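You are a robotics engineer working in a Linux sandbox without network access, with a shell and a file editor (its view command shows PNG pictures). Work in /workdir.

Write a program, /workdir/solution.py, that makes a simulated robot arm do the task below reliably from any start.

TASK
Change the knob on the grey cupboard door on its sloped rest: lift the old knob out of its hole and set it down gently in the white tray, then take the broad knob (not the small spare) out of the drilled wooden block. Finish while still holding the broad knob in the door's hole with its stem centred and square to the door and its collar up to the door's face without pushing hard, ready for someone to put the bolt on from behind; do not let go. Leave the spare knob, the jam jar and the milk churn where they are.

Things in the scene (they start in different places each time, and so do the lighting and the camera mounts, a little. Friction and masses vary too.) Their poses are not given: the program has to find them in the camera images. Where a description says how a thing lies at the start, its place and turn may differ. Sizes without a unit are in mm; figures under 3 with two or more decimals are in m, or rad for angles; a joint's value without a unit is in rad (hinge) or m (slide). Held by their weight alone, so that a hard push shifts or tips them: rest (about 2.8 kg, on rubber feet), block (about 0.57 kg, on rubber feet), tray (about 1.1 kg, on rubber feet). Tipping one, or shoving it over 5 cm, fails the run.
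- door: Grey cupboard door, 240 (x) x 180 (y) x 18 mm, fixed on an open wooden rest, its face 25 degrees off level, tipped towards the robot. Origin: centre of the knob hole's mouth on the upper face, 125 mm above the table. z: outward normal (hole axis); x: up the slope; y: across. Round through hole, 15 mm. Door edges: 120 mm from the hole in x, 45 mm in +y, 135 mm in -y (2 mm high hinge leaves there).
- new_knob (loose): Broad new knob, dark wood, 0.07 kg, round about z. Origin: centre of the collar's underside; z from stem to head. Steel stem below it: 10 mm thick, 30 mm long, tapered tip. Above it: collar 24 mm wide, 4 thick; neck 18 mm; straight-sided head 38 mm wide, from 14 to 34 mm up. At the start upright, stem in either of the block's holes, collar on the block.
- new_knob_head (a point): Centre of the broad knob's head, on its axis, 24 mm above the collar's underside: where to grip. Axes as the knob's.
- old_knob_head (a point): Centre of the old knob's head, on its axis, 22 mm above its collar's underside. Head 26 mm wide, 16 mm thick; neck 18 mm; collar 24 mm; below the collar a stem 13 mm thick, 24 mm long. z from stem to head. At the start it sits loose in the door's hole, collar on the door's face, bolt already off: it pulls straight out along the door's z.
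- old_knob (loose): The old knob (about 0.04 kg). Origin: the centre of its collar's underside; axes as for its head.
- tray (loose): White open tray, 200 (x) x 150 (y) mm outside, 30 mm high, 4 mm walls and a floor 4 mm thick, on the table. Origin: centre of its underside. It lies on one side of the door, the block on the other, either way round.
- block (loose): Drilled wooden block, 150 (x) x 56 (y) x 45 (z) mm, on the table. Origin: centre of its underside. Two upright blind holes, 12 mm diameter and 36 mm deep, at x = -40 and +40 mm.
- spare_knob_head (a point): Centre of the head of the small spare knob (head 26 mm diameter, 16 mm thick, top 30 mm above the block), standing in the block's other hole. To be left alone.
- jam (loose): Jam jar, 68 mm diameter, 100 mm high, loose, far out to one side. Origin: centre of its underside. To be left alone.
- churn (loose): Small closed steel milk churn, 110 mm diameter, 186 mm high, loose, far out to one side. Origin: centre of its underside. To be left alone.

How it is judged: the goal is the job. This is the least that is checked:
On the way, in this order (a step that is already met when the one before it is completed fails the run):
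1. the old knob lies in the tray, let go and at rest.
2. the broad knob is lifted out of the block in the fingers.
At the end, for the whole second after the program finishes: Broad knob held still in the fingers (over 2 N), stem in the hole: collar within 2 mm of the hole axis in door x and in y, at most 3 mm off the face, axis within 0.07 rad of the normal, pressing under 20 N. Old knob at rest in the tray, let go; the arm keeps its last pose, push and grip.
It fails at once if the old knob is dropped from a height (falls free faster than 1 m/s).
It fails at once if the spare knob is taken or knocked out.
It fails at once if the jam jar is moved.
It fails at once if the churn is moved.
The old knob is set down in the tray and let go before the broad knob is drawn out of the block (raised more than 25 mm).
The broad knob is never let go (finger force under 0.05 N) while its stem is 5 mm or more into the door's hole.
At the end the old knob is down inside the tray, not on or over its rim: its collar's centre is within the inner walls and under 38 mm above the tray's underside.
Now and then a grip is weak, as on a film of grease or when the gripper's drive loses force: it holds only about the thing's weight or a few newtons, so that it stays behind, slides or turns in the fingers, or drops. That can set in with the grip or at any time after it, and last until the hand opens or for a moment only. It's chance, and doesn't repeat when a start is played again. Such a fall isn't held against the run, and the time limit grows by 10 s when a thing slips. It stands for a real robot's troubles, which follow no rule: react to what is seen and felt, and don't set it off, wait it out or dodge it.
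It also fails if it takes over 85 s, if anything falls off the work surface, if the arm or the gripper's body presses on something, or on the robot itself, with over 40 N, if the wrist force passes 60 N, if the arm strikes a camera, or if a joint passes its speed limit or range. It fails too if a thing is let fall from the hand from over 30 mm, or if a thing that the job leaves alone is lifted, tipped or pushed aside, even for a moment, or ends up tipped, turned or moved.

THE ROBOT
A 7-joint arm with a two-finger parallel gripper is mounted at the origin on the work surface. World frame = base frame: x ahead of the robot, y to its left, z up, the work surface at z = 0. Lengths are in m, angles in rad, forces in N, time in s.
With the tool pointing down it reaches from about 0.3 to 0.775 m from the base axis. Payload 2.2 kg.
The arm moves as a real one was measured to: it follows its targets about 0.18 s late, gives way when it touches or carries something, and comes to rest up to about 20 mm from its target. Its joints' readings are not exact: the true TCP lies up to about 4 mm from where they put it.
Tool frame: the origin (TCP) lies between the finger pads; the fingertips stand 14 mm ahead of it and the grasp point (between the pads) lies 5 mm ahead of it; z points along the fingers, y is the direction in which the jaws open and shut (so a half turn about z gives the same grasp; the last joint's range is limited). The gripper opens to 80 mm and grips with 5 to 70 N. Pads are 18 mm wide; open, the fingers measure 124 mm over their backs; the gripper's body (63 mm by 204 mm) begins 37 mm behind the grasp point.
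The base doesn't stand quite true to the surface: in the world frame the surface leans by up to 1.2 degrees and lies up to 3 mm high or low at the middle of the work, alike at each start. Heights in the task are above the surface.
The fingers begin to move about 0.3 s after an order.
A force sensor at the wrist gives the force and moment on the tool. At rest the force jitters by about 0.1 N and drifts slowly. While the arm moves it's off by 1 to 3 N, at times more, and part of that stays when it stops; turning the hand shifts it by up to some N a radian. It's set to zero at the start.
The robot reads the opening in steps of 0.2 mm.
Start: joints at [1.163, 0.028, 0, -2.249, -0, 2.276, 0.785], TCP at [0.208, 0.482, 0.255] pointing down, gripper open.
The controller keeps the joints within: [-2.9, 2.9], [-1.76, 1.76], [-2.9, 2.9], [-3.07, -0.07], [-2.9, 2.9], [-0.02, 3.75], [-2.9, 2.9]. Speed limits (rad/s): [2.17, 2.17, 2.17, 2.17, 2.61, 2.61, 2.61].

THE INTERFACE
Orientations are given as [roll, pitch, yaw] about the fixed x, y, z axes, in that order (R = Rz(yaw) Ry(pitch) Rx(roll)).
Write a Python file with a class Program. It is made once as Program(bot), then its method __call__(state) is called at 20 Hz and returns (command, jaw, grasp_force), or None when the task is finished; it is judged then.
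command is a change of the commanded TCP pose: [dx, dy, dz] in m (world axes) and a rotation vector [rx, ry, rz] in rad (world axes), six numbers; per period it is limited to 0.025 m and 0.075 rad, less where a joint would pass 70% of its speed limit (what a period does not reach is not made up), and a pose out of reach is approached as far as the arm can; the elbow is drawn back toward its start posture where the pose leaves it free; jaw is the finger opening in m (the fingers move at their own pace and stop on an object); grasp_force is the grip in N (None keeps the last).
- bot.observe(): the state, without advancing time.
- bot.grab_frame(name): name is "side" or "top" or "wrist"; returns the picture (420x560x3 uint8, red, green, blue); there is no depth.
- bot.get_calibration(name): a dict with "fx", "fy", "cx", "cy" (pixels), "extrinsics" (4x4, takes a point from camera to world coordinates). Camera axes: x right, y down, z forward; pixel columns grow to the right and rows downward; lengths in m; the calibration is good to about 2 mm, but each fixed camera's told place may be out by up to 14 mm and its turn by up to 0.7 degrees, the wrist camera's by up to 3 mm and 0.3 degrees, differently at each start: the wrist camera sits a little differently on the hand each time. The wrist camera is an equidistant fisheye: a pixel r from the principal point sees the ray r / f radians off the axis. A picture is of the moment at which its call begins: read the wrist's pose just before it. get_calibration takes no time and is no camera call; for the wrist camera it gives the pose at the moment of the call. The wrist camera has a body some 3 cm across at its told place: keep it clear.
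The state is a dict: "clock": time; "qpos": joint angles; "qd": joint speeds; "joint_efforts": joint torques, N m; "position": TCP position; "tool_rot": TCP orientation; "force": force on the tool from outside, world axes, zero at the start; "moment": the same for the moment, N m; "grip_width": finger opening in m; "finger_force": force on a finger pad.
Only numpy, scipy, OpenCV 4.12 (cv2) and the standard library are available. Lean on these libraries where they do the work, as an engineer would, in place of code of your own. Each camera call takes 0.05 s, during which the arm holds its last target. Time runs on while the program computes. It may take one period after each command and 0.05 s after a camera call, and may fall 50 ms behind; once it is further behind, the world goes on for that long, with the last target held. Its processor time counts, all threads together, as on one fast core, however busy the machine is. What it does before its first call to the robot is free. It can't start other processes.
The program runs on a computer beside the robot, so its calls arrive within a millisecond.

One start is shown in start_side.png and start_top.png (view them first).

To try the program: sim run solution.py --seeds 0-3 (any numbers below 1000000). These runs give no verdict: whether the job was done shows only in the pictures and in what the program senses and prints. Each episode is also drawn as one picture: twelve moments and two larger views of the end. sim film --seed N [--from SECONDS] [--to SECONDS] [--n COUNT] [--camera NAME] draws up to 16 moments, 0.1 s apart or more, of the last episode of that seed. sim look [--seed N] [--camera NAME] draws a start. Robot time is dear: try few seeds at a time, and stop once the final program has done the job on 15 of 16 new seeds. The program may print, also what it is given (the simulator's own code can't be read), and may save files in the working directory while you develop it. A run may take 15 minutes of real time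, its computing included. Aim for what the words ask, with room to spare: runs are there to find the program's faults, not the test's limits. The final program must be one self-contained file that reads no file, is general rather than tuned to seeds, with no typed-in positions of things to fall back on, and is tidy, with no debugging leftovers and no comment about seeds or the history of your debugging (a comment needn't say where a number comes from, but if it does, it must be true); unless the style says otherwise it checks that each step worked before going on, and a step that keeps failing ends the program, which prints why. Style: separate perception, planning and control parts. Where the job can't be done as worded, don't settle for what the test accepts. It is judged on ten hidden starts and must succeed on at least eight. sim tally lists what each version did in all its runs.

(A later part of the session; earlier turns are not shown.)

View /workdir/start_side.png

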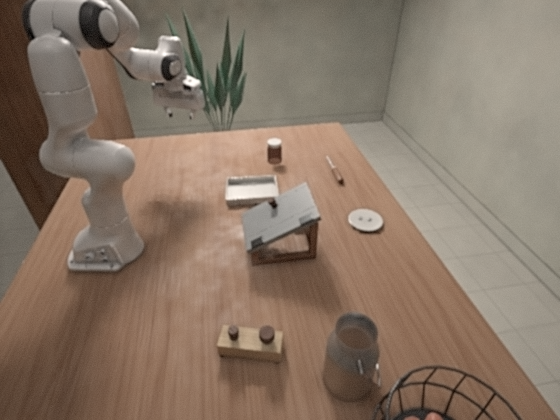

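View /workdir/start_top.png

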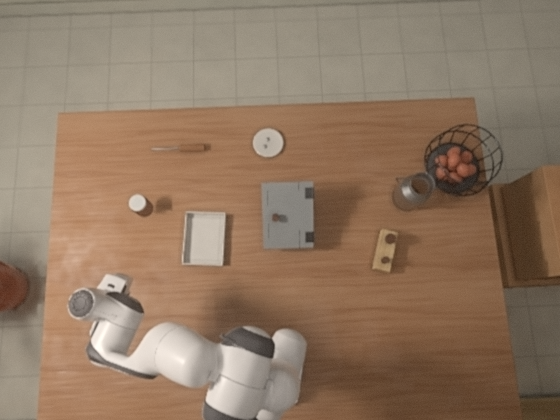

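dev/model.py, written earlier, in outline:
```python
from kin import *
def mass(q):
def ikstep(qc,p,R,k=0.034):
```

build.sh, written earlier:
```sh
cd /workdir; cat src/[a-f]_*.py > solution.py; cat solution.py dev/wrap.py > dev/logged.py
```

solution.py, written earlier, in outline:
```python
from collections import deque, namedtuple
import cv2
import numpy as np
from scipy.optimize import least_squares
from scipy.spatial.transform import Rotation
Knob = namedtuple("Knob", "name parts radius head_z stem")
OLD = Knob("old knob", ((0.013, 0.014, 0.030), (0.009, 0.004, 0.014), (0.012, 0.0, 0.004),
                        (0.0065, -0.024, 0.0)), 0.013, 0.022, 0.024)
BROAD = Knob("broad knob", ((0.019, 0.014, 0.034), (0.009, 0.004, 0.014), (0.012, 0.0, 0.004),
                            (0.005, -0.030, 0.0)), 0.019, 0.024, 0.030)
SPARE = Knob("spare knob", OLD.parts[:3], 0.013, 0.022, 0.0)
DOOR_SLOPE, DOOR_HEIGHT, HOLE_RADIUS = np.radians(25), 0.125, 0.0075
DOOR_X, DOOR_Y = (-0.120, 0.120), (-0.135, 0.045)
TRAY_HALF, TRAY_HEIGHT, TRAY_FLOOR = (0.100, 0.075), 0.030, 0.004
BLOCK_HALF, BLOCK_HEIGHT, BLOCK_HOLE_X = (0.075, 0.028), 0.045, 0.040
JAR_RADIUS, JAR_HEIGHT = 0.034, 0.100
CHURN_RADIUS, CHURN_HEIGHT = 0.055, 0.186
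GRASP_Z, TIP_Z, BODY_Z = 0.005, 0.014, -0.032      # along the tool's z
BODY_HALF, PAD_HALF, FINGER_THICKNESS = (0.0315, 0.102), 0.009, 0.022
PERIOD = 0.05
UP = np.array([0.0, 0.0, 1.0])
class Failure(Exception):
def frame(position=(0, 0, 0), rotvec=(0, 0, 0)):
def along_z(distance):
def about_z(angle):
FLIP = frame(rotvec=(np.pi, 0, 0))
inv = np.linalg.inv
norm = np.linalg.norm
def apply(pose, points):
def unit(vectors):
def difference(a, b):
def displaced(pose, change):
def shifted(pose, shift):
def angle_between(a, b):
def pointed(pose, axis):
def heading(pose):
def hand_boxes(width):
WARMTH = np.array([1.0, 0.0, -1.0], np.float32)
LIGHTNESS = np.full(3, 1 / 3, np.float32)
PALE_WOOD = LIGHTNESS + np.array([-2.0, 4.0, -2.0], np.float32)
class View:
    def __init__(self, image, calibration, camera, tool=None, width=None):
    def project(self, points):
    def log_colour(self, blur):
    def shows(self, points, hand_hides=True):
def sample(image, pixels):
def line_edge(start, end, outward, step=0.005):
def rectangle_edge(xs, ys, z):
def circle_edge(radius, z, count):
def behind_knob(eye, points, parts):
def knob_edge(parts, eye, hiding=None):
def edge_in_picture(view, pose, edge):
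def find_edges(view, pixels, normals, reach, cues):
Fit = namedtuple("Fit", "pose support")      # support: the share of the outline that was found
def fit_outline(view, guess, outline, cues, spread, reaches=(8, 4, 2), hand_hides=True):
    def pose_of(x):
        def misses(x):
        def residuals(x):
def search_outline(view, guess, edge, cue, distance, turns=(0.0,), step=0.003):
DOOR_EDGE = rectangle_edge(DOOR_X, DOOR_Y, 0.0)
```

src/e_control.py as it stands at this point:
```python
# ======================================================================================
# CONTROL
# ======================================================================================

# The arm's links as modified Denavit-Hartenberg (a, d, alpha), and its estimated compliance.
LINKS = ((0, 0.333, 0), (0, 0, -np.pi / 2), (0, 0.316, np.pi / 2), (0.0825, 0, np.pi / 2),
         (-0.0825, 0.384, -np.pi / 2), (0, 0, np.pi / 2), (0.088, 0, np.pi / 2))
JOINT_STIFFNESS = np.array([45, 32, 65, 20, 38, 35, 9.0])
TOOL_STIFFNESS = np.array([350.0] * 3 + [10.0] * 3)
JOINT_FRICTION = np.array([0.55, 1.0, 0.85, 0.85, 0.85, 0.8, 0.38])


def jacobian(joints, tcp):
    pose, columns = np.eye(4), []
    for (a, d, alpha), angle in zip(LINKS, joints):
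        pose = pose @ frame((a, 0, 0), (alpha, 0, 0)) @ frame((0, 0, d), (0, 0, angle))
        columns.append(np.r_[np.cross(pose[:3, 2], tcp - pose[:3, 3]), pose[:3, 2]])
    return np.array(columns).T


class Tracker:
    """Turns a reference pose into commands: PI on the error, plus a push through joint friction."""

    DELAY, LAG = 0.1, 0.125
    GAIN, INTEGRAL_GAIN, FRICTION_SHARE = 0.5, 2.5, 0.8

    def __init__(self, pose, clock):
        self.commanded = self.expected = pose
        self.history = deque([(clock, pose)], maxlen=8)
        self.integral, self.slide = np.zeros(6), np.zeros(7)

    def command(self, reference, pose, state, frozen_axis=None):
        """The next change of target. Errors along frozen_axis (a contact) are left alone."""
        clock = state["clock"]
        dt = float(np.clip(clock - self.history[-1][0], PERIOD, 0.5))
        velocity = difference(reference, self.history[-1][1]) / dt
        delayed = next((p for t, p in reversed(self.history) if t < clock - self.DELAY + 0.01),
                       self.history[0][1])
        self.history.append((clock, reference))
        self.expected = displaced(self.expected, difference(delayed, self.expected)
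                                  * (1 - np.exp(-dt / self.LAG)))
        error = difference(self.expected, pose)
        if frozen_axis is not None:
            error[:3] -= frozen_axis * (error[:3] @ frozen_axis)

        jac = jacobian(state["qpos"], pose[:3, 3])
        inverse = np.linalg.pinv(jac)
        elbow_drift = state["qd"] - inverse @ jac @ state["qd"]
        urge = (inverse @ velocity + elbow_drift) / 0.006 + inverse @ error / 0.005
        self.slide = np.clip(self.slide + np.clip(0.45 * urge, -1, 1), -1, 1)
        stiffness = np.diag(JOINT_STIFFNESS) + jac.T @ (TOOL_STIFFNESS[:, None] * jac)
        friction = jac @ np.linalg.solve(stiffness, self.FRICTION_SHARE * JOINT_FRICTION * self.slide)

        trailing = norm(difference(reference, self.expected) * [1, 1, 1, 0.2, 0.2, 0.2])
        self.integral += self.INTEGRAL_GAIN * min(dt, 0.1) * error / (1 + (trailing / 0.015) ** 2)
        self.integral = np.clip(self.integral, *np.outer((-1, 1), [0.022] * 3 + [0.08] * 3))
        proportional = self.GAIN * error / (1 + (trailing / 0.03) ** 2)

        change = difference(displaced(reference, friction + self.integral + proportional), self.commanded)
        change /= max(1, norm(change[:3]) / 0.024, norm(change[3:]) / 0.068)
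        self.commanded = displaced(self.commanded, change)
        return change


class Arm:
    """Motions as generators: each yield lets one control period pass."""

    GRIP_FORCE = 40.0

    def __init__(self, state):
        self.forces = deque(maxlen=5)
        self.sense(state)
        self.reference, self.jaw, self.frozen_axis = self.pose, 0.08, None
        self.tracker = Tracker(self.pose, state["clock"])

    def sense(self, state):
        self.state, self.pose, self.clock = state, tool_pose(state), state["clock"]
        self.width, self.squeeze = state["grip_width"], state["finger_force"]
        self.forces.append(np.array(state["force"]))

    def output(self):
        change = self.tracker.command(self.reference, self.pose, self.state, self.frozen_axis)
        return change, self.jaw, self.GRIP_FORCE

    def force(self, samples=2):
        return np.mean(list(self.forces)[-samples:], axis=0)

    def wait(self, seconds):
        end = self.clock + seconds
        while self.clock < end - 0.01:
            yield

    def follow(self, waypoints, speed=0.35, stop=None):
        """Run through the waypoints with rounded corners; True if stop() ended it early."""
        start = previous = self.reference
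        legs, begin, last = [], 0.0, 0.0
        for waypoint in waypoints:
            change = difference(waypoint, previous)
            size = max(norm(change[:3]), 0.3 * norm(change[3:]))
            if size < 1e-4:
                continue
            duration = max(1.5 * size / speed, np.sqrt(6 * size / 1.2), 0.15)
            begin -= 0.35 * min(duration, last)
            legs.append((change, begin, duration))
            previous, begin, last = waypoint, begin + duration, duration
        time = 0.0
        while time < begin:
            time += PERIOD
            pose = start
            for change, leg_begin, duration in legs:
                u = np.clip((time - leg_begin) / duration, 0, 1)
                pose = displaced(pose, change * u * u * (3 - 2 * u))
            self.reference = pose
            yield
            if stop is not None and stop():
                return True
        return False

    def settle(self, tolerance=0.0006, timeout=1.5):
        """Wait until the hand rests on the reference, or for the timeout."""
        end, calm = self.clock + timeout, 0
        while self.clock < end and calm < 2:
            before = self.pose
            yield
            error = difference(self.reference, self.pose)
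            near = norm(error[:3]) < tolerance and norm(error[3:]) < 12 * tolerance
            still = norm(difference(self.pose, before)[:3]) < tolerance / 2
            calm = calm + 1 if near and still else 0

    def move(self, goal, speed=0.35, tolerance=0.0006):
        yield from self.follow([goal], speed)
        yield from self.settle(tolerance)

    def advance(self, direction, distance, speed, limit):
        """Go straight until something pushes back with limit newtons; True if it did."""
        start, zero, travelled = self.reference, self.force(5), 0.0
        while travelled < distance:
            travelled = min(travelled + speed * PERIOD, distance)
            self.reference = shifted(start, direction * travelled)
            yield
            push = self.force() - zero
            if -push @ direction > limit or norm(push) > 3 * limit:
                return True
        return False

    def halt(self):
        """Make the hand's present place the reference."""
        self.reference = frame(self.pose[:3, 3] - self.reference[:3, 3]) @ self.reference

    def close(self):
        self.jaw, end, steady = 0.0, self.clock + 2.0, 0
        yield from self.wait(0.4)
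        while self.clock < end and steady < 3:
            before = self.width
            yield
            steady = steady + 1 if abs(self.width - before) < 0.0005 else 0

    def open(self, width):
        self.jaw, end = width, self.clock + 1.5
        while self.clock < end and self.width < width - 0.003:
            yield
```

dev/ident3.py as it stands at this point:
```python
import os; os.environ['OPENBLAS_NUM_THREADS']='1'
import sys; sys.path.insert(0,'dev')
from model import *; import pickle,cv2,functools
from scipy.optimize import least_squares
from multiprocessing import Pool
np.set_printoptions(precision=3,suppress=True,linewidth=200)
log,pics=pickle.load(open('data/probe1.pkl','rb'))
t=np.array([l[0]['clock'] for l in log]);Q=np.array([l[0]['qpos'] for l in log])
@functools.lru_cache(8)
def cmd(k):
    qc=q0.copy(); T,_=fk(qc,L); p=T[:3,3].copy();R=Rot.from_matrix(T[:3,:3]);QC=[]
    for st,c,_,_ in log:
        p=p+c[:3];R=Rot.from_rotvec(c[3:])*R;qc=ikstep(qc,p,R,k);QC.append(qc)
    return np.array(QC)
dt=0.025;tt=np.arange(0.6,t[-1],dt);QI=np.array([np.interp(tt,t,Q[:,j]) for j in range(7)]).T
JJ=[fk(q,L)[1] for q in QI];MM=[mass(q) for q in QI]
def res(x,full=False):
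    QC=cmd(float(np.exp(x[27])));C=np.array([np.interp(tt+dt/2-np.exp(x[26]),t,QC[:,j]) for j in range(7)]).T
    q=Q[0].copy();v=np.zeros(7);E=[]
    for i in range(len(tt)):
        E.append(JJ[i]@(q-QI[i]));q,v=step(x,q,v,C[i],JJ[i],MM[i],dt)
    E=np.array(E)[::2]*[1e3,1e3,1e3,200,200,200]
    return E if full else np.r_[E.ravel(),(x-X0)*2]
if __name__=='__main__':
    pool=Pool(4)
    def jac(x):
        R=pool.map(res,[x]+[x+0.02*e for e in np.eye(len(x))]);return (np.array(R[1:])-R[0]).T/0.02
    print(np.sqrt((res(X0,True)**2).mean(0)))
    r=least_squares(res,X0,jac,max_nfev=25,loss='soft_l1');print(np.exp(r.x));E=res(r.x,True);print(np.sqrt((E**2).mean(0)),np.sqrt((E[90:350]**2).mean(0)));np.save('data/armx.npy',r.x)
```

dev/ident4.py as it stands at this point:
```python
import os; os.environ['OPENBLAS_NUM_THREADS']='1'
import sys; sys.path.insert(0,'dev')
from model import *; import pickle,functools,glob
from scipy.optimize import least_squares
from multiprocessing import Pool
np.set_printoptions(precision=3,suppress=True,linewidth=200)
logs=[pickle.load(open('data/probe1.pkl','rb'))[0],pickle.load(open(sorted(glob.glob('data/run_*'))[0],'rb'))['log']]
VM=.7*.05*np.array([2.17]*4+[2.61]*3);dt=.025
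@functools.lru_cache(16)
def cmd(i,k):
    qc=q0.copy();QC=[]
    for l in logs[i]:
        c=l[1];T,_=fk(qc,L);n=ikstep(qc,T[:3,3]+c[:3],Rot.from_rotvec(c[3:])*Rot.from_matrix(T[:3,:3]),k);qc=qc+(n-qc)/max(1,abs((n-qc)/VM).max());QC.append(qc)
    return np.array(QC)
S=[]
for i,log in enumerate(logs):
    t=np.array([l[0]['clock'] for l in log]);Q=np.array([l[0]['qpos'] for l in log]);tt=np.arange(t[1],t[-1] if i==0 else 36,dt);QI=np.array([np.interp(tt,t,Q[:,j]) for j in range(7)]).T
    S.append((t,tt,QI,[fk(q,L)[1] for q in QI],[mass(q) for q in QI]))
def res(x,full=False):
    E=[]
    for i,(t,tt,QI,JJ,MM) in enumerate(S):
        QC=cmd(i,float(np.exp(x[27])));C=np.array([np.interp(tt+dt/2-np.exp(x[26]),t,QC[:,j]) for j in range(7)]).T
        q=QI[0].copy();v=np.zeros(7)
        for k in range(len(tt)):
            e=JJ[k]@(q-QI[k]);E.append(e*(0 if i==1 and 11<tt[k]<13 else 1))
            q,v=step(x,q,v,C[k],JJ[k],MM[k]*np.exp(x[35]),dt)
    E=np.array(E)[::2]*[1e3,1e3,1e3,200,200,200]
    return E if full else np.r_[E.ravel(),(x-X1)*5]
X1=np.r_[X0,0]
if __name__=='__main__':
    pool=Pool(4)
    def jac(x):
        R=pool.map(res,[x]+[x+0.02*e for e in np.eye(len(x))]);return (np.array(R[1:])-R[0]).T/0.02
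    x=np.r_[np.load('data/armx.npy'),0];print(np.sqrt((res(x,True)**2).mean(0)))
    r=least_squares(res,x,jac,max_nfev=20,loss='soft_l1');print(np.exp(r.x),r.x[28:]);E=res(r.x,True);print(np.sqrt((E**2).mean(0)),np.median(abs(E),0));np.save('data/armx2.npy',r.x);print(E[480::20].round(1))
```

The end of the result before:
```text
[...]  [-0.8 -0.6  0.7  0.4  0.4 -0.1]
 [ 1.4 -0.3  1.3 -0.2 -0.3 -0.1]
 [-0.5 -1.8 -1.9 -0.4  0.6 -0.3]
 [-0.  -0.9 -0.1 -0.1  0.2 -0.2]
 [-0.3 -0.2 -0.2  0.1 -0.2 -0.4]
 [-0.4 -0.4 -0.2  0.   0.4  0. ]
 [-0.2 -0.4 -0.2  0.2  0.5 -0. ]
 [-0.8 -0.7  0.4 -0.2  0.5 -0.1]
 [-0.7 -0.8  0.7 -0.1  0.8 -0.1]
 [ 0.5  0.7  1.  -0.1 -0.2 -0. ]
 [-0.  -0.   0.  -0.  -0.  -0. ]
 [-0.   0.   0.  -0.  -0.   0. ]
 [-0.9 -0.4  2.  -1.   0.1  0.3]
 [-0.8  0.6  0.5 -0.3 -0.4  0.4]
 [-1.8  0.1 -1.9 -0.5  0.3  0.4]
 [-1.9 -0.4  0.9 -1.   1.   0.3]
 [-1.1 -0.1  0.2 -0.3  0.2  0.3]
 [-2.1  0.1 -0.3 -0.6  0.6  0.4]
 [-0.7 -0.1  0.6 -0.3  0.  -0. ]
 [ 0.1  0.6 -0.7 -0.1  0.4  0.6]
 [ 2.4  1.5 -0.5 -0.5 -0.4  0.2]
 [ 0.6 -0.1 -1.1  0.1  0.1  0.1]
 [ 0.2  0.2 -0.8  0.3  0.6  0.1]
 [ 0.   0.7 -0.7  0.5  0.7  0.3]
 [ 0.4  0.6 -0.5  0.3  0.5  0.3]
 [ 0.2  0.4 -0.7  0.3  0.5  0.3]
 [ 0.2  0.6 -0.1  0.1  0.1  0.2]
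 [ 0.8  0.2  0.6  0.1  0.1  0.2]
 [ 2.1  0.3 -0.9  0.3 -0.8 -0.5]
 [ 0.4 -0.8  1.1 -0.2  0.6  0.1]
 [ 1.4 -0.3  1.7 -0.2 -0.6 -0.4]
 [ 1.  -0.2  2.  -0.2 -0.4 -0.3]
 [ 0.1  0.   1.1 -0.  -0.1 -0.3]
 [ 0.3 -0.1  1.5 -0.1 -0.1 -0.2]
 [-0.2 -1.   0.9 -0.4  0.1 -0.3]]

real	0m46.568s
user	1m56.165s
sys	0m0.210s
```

```bash
cd /workdir; python3 - <<'E'
s=open('src/e_control.py').read()
a=s.index("# The arm's links"); b=s.index("class Arm:")
s=s[:a]+'''# An approximate model of the arm: modified Denavit-Hartenberg links (a, d, alpha), their masses
# and centres, and the springs, dampers and joint friction through which it follows its target.
LINKS = ((0, 0.333, 0), (0, 0, -np.pi / 2), (0, 0.316, np.pi / 2), (0.0825, 0, np.pi / 2),
         (-0.0825, 0.384, -np.pi / 2), (0, 0, np.pi / 2), (0.088, 0, np.pi / 2))
LINK_MASSES = (4.6, 0.6, 3.0, 3.3, 1.15, 1.55, 1.5)
LINK_CENTRES = ((0, 0, -0.05), (0, -0.03, 0), (0.028, 0.039, -0.067), (-0.053, 0.104, 0.027),
                (-0.012, 0.041, -0.038), (0.06, -0.014, -0.01), (0, 0, 0.12))
JOINT_STIFFNESS, TOOL_STIFFNESS = np.diag([58, 34, 110, 15, 39, 50, 8]), np.diag([360] * 3 + [10] * 3)
JOINT_DAMPING, TOOL_DAMPING = np.diag([5.2, 6, 8, 3.3, 3.4, 4.3, 0.7]), np.diag([30] * 3 + [1.2] * 3)
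JOINT_FRICTION = np.array([0.75, 1.0, 1.15, 0.9, 0.9, 1.0, 0.36])
JOINT_SPEEDS = np.array([2.17] * 4 + [2.61] * 3)


def arm_model(joints, tcp):
    """The Jacobian at the TCP and the mass matrix."""
    pose, origins, axes, mass = np.eye(4), np.zeros((7, 3)), np.zeros((7, 3)), 0.03 * np.eye(7)
    for i, (a, d, alpha) in enumerate(LINKS):
        pose = pose @ frame((a, 0, 0), (alpha, 0, 0)) @ frame((0, 0, d), (0, 0, joints[i]))
        origins[i], axes[i] = pose[:3, 3], pose[:3, 2]
        motion = np.cross(axes, apply(pose, LINK_CENTRES[i]) - origins)
        mass += LINK_MASSES[i] * (motion @ motion.T + 0.004 * axes @ axes.T)
    return np.vstack([np.cross(axes, tcp - origins).T, axes.T]), mass


class Tracker:
    """Turns a reference pose into commands: feed-forward from the model, and PI on the error."""

    DELAY, SMOOTHING = 0.125, 0.05
    GAIN, INTEGRAL_GAIN, FRICTION_SHARE = 0.4, 2.5, 0.8
    SLIDE_SPEED, SLIDE_ERROR, SLIDE_RATE, CALM_SPEED = 0.013, 0.01, 1.0, 0.06

    def __init__(self, pose, clock):
        self.commanded = self.halfway = self.smooth = self.expected = pose
        self.history = deque([(clock, pose)], maxlen=8)
        self.velocity, self.integral, self.slide = np.zeros(6), np.zeros(6), np.zeros(7)
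        self.inverse = np.zeros((7, 6))

    def recall(self, time):
        """The smoothed reference as it was at an earlier time."""
        for (t0, p0), (t1, p1) in zip(self.history, list(self.history)[1:]):
            if time <= t1:
                return displaced(p0, difference(p1, p0) * np.clip((time - t0) / (t1 - t0), 0, 1))
        return self.history[-1][1]

    def command(self, reference, pose, state, frozen_axis=None):
        """The next change of target. Errors along frozen_axis (a contact) are left alone."""
        share = PERIOD / (PERIOD + self.SMOOTHING)
        self.halfway = displaced(self.halfway, difference(reference, self.halfway) * share)
        velocity = difference(self.halfway, self.smooth) * share / PERIOD
        acceleration, self.velocity = (velocity - self.velocity) / PERIOD, velocity
        self.smooth = displaced(self.smooth, velocity * PERIOD)
        self.history.append((state["clock"] + 1e-6, self.smooth))
        self.expected = self.recall(state["clock"] - self.DELAY)
        error = difference(self.expected, pose)
        if frozen_axis is not None:
            error[:3] -= frozen_axis * (error[:3] @ frozen_axis)

        jacobian, mass = arm_model(state["qpos"], pose[:3, 3])
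        self.inverse = inverse = np.linalg.pinv(jacobian)
        elbow_drift = state["qd"] - inverse @ jacobian @ state["qd"]
        urge = (inverse @ velocity + elbow_drift) / self.SLIDE_SPEED + inverse @ error / self.SLIDE_ERROR
        self.slide = np.clip(self.slide + np.clip(urge, -self.SLIDE_RATE, self.SLIDE_RATE), -1, 1)
        torque = (mass @ inverse @ acceleration
                  + (JOINT_DAMPING + jacobian.T @ TOOL_DAMPING @ jacobian) @ inverse @ velocity
                  + self.FRICTION_SHARE * JOINT_FRICTION * self.slide)
        lead = jacobian @ np.linalg.solve(JOINT_STIFFNESS + jacobian.T @ TOOL_STIFFNESS @ jacobian, torque)

        speed = norm(difference(self.smooth, self.recall(state["clock"] - 0.25)) * [1, 1, 1, 0.2, 0.2, 0.2]) / 0.25
        calm = 1 / (1 + (speed / self.CALM_SPEED) ** 2)
        self.integral = np.clip(self.integral + self.INTEGRAL_GAIN * PERIOD * calm * error,
                                *np.outer((-1, 1), [0.022] * 3 + [0.08] * 3))
        target = displaced(self.smooth, lead + self.integral + self.GAIN * np.sqrt(calm) * error)

        change = difference(target, self.commanded)
        change /= max(1, norm(change[:3]) / 0.024, norm(change[3:]) / 0.07,
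                      np.max(np.abs(inverse @ change) / (0.62 * JOINT_SPEEDS * PERIOD)))
        self.commanded = displaced(self.commanded, change)
        return change


'''+s[b:]
s=s.replace('''        time = 0.0
        while time < begin:
            time += PERIOD
            pose = start
            for change, leg_begin, duration in legs:
                u = np.clip((time - leg_begin) / duration, 0, 1)
                pose = displaced(pose, change * u * u * (3 - 2 * u))
            self.reference = pose
''','''
        def pose_at(time):
            pose = start
            for change, leg_begin, duration in legs:
                u = np.clip((time - leg_begin) / duration, 0, 1)
                pose = displaced(pose, change * u * u * (3 - 2 * u))
            return pose

        time = 0.0
        while time < begin:
            joint_step = self.tracker.inverse @ difference(pose_at(time + PERIOD), self.reference)
            time += PERIOD / max(1, np.max(np.abs(joint_step) / (0.42 * JOINT_SPEEDS * PERIOD)))
            self.reference = pose_at(time)
''').replace("6 * size / 1.2","6 * size / 1.0")
open('src/e_control.py','w').write(s)
E
sh build.sh; cat > dev/tune3.py <<'E'
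import os; os.environ['OPENBLAS_NUM_THREADS']='1'
import sys; sys.path.insert(0,'dev'); sys.path.insert(0,'.')
import model as m, numpy as np
from solution import *
from multiprocessing import Pool
np.set_printoptions(precision=2,suppress=True,linewidth=200)
XF=np.load('data/armx2.npy');VM=.7*.05*JOINT_SPEEDS
def trial(a):
    P,seed=a
    for k,v in P.items(): setattr(Tracker,k,v)
    rng=np.random.default_rng(seed);x=XF.copy();x[:26]+=rng.normal(0,.1,26);x[14:21]+=rng.normal(0,.15,7);x[28:35]=rng.normal(0,.8,7)
    qc=m.q0.copy();q=qc.copy();v=np.zeros(7);H=[qc]*5;t=0
    def st():
        T=m.fk(q,m.L)[0];return dict(clock=t,qpos=q,qd=v+rng.normal(0,.001,7),position=T[:3,3],tool_rot=Rotation.from_matrix(T[:3,:3]).as_euler('xyz'),force=np.zeros(3),grip_width=.08,finger_force=0)
    arm=Arm(st());tilt=.436*(seed%2)
    g=frame((rng.uniform(.42,.62),rng.uniform(-.1,.1)*(1 if tilt else 3.5),.15 if tilt else .07),(0,0,rng.uniform(-.4,.4)))@frame(rotvec=(0,-tilt,0))@FLIP;n=-g[:3,2]
    tag=[0];out=np.zeros(9);T=[0]
    def job():
        yield from arm.move(g@along_z(-.14),tolerance=.003);T[0]=t
        tag[0]=1;yield from arm.move(g@along_z(-.04),tolerance=.001)
        tag[0]=2;yield from arm.move(g,.08)
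        tag[0]=3;yield from arm.wait(.8)
        tag[0]=4;yield from arm.follow([g@along_z(-.04)],.05)
        tag[0]=0;yield from arm.move(g@frame((.002,.001,-.045)),.05)
        yield from arm.move(g@frame((0,0,-.038)),.05)
        tag[0]=5;yield from arm.advance(-n,.038,.02,9)
        tag[0]=0;yield from arm.wait(.5)
        tag[0]=6;yield from arm.wait(1)
    for _ in job():
        c=arm.output()[0];Tc=m.fk(qc,m.L)[0];nq=m.ikstep(qc,Tc[:3,3]+c[:3],Rotation.from_rotvec(c[3:])*Rotation.from_matrix(Tc[:3,:3]),.032);qc=qc+(nq-qc)/max(1,abs((nq-qc)/VM).max());H=H[1:]+[qc]
        J=m.fk(q,m.L)[1];M=m.mass(q)*.93
        for a,b,w in ((-4,-3,.71),(-3,-2,.21)): q,v=m.step(x,q,v,H[a]+w*(H[b]-H[a]),J,M,.025)
        t+=.05;arm.sense(st());e=arm.pose[:3,3]-g[:3,3]
        out[tag[0]]=max(out[tag[0]],norm(e-(e@n)*n)*1e3)
        if tag[0]==1: out[7]=max(out[7],40-e@n*1e3)
        if tag[0]==2: out[8]=max(out[8],-e@n*1e3)
    out[0]=t-T[0];return out
if __name__=='__main__':
    pool=Pool(4);K='DELAY SMOOTHING GAIN INTEGRAL_GAIN FRICTION_SHARE SLIDE_SPEED SLIDE_ERROR SLIDE_RATE CALM_SPEED'.split();mu=np.log([getattr(Tracker,k) for k in K]);sg=np.array([.15,.4,.4,.3,.15,.6,.6,.4,.5]);rng=np.random.default_rng(0)
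    def show(mu): R=np.array(pool.map(trial,[(dict(zip(K,np.exp(mu))),s) for s in range(24)]));print(dict(zip(K,np.exp(mu).round(4).tolist())),'\n',R.mean(0),R.max(0),flush=True)
    show(mu)
    for it in range(int(sys.argv[1])):
        X=mu+sg*rng.normal(size=(16,9));c=[]
        for x in X: R=np.array(pool.map(trial,[(dict(zip(K,np.exp(x))),s+it*12+50) for s in range(12)]));c.append(np.sqrt((R**2).mean(0))@[1,.1,.2,1,1.5,1,1,.2,.4])
        o=np.argsort(c)[:5];mu=X[o].mean(0);sg=.8*sg+.2*X[o].std(0)
    show(mu)
E
time python3 dev/tune3.py 10
```

```text
{'DELAY': 0.125, 'SMOOTHING': 0.05, 'GAIN': 0.4, 'INTEGRAL_GAIN': 2.5, 'FRICTION_SHARE': 0.8, 'SLIDE_SPEED': 0.013, 'SLIDE_ERROR': 0.01, 'SLIDE_RATE': 1.0, 'CALM_SPEED': 0.06} 
 [10.8   2.91  2.62  0.57  1.89  1.45  0.46  0.52  0.27] [12.7   5.52  7.66  1.43  5.73  3.71  1.15  2.25  1.33]
{'DELAY': 0.1468, 'SMOOTHING': 0.1084, 'GAIN': 0.4391, 'INTEGRAL_GAIN': 2.2858, 'FRICTION_SHARE': 0.8577, 'SLIDE_SPEED': 0.0108, 'SLIDE_ERROR': 0.0076, 'SLIDE_RATE': 1.4135, 'CALM_SPEED': 0.0719} 
 [11.33  2.49  2.14  0.46  2.04  1.33  0.42  0.07  0.21] [12.25  4.26  6.41  0.95  7.74  4.05  1.25  0.95  1.39]

real	5m30.850s
user	20m52.308s
sys	0m0.504s
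```

```bash
cd /workdir; sed -i 's/DELAY, SMOOTHING = .*/DELAY, SMOOTHING = 0.14, 0.08/; s/GAIN, INTEGRAL_GAIN, FRICTION_SHARE = .*/GAIN, INTEGRAL_GAIN, FRICTION_SHARE = 0.42, 2.3, 0.85/; s/CALM_SPEED = 0.013.*/CALM_SPEED = 0.011, 0.008, 1.2, 0.07/' src/e_control.py; sh build.sh; python3 -c "
exec(open('dev/lib.py').read());d=load(-1);o=[]
for t in (10.8,18.1,23.7,29.2,32.2):
    v=view(d,t);L=v.log_colour(1.0);y=L@np.array([-.5,1,-.5]);p=L@PALE_WOOD
    o.append(np.hstack([np.clip(x,0,255) for x in (y*900+128,(p-np.median(p))*130+140,L@WARMTH*250+30)]))
cv2.imwrite('ma.png',np.vstack(o).astype(np.uint8))"
```

View /workdir/ma.png

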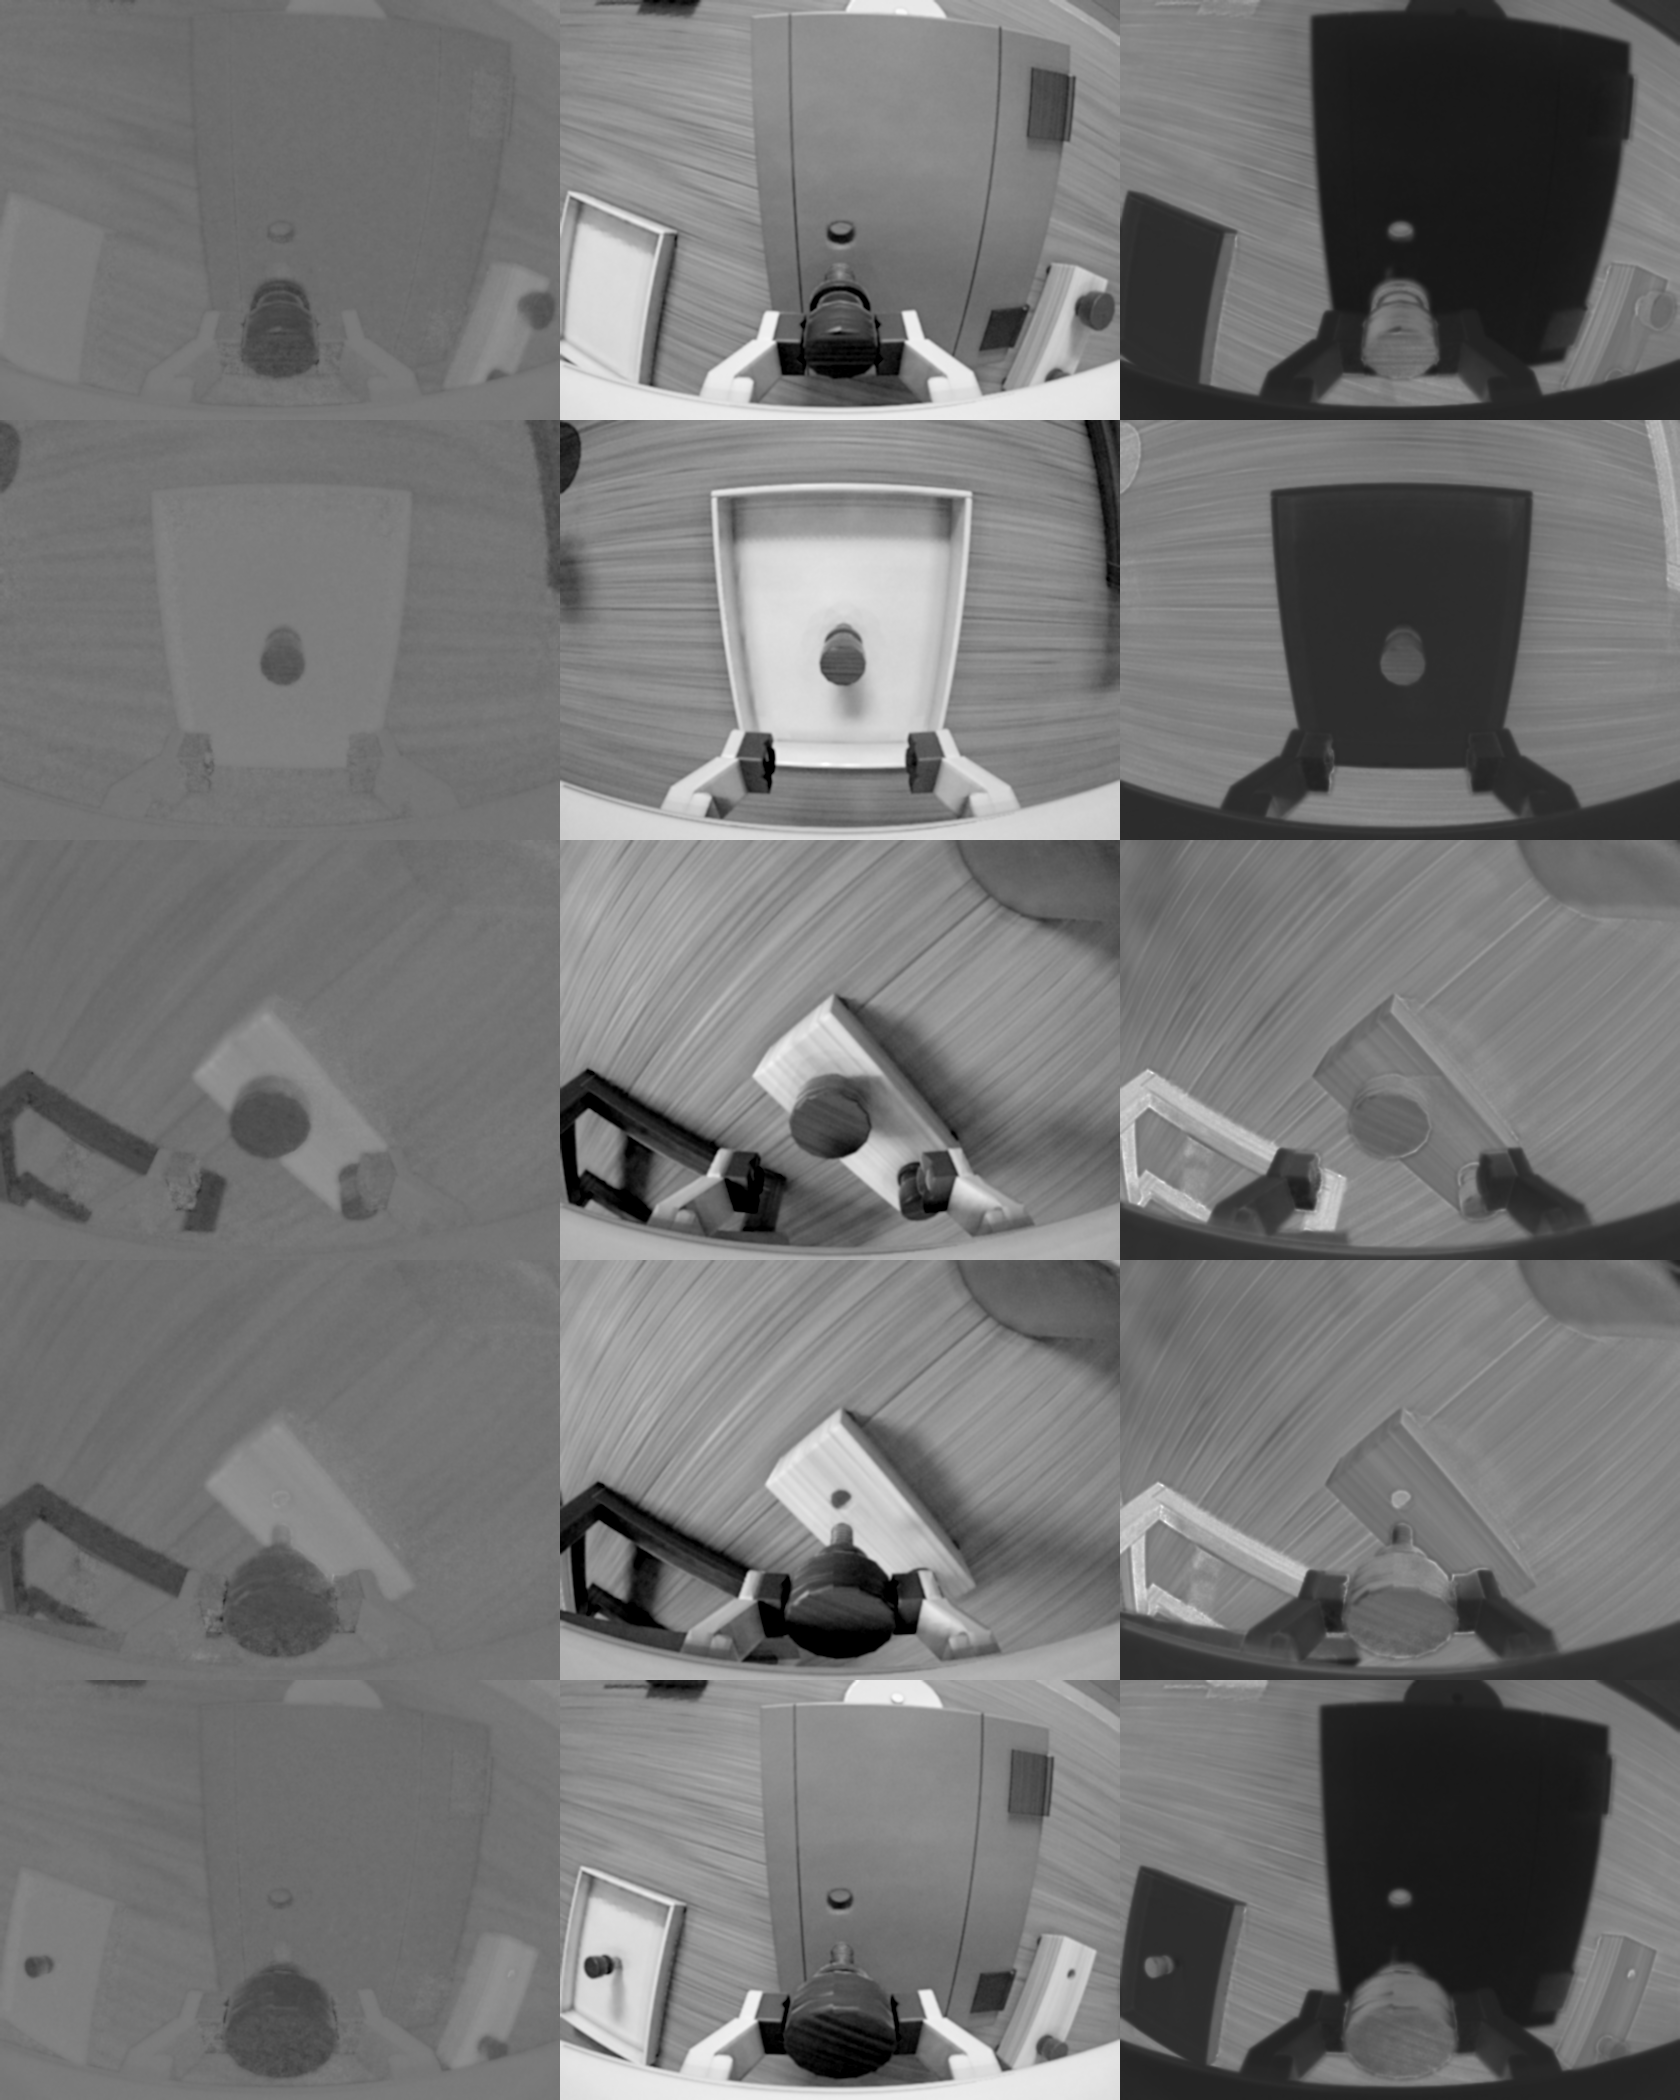

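```bash
cd /workdir; cat > dev/t6.py <<'E'
exec(open('dev/lib.py').read());d=load(0)
KC=0.5*LIGHTNESS+np.array([-2.,4,-2],np.float32)
def parts(r,top,c,rc,rs,ls,tip): return ((r,.014+c,top-c),(r-c,.014,top),(.009,.004,.014),(rc,.0003,.0037),(rs,-ls+tip,0),(rs-.4*tip,-ls,0))
out=[]
for knob,ts,r,top in((BROAD,(29.2,32.2,35.7),.01875,.034),(OLD,(10.8,12.8,14.8),.0127,.030)):
  for c in (0.0005,.001,.0015,.002,.0025,.003):
    P=parts(r,top,c,.0118,knob.parts[3][0],knob.stem,.003);ol=lambda eye:knob_edge(P,eye);s=[]
    for t in ts:
        v=view(d,t);g=v.tool@along_z(GRASP_Z+knob.head_z)@FLIP
        f=fit_outline(v,g,ol,[KC],(.003,.001,.003,.01,.05,0),(8,4,2,2));s+=[difference(inv(v.tool)@f.pose,inv(v.tool)@g)[:5]*1e3,round(f.support,2)]
        if c==.0015: out.append(draw(v,[(f.pose,ol)],4,(205,230,355,410),1.7))
    print(knob.name,c,*s)
cv2.imwrite('ma.png',np.vstack([np.hstack(out[:3]),np.hstack(out[3:])]))
door=d['scene']['door']
for t in(10.8,32.2,34,35.7,36.2,37.2,39):
    v=view(d,t);f=refit_door(v,door);o=[]
    for z in(0,-.001,-.002):
        h=fit_outline(v,door,circle_edge(.0075,z,40),[LIGHTNESS-WARMTH],(.002,.002,0,0,0,0),(5,3,2));o+=[(inv(door)@h.pose)[:2,3]*1e3,h.support]
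    print(t,(inv(door)@f.pose)[:3,3]*1e3,round(f.support,2),*o)
E
python3 dev/t6.py
```

View /workdir/ma.png

```text
broad knob 0.0005 [ -0.76   0.3   -2.3  -10.51   6.18] 0.86 [-2.03  0.44 -1.24  0.3  32.23] 0.52 [-1.48  0.5  -1.51  2.42 46.9 ] 0.44
broad knob 0.001 [-1.2   0.73 -1.95 -1.73 13.3 ] 0.77 [-1.66  0.52 -1.47 -1.85 31.42] 0.54 [-1.05  0.7  -1.83 -3.32 44.33] 0.47
broad knob 0.0015 [-1.4   0.73 -1.41 -1.37  9.54] 0.78 [-1.04  0.65 -1.97 -3.87 28.31] 0.6 [-1.09  0.65 -1.62 -2.21 36.  ] 0.5
broad knob 0.002 [-1.05  0.63 -1.9  -3.54  9.69] 0.84 [-1.02  0.63 -1.92 -2.61 18.24] 0.59 [-1.45  0.74 -1.11 -3.85 20.47] 0.53
broad knob 0.0025 [-0.91  0.53 -2.04 -1.49 -0.25] 0.86 [-0.43  0.58 -2.62 -4.35  9.99] 0.59 [-1.11  0.78 -1.22 -5.75 17.24] 0.53
broad knob 0.003 [-0.73  0.5  -2.22 -1.35 -7.01] 0.86 [-0.61  0.57 -2.04 -3.68  5.78] 0.55 [-0.76  0.81 -1.56 -6.25  7.95] 0.54
old knob 0.0005 [ 1.25 -0.16 -3.4  -0.94 23.4 ] 0.6 [  1.72  -0.13  -0.9    4.11 -31.76] 0.93 [  1.73  -0.12  -1.21   3.47 -17.15] 0.96
old knob 0.001 [ 1.37 -0.16 -3.52  1.53 30.34] 0.6 [  1.71  -0.13  -0.89   4.03 -31.33] 0.93 [  1.73  -0.12  -1.23   3.2  -16.96] 0.96
old knob 0.0015 [ 1.5  -0.14 -3.77 -0.71 37.62] 0.59 [  1.72  -0.12  -0.96   4.68 -28.88] 0.98 [  1.73  -0.12  -1.22   3.44 -17.27] 0.96
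old knob 0.002 [ 1.46 -0.14 -3.75  0.78 31.94] 0.63 [  1.75  -0.11  -1.     5.21 -29.43] 0.96 [  1.73  -0.11  -1.15   3.78 -19.34] 0.98
old knob 0.0025 [ 1.49 -0.1  -3.89  0.25 19.72] 0.64 [  1.73  -0.13  -0.96   3.96 -29.65] 0.93 [  1.85  -0.11  -1.28   4.   -22.27] 0.94
old knob 0.003 [ 1.42 -0.14 -3.81  2.99  9.96] 0.64 [  1.73  -0.13  -0.98   3.71 -29.01] 0.92 [  1.87  -0.11  -1.22   4.13 -25.62] 0.96
10.8 [ 0.22  0.31 -0.1 ] 0.88 [2.9  0.16] 0.825 [2.42 0.15] 0.8 [1.92 0.11] 0.725
32.2 [-0.01  0.    0.01] 0.85 [2.56 0.38] 0.625 [2.12 0.48] 0.625 [1.7  0.55] 0.625
34 [ 0.25  0.45 -0.14] 0.9 [3.01 0.17] 0.85 [2.5  0.17] 0.85 [1.96 0.26] 0.85
35.7 [ 0.74  0.7  -0.16] 0.85 [3.52 0.36] 0.75 [3.02 0.37] 0.775 [2.55 0.36] 0.8
36.2 [ 0.72  0.7  -0.13] 0.86 [3.48 0.46] 0.825 [2.96 0.48] 0.8 [2.44 0.55] 0.75
37.2 [ 0.63  1.02 -0.09] 0.98 [1.81 0.83] 0.5 [1.21 0.8 ] 0.45 [0.61 0.84] 0.5
39 [ 0.84  1.43 -0.19] 1.0 [0.28 0.59] 0.2 [0.39 0.39] 0.3 [-0.03 -0.01] 0.275
```

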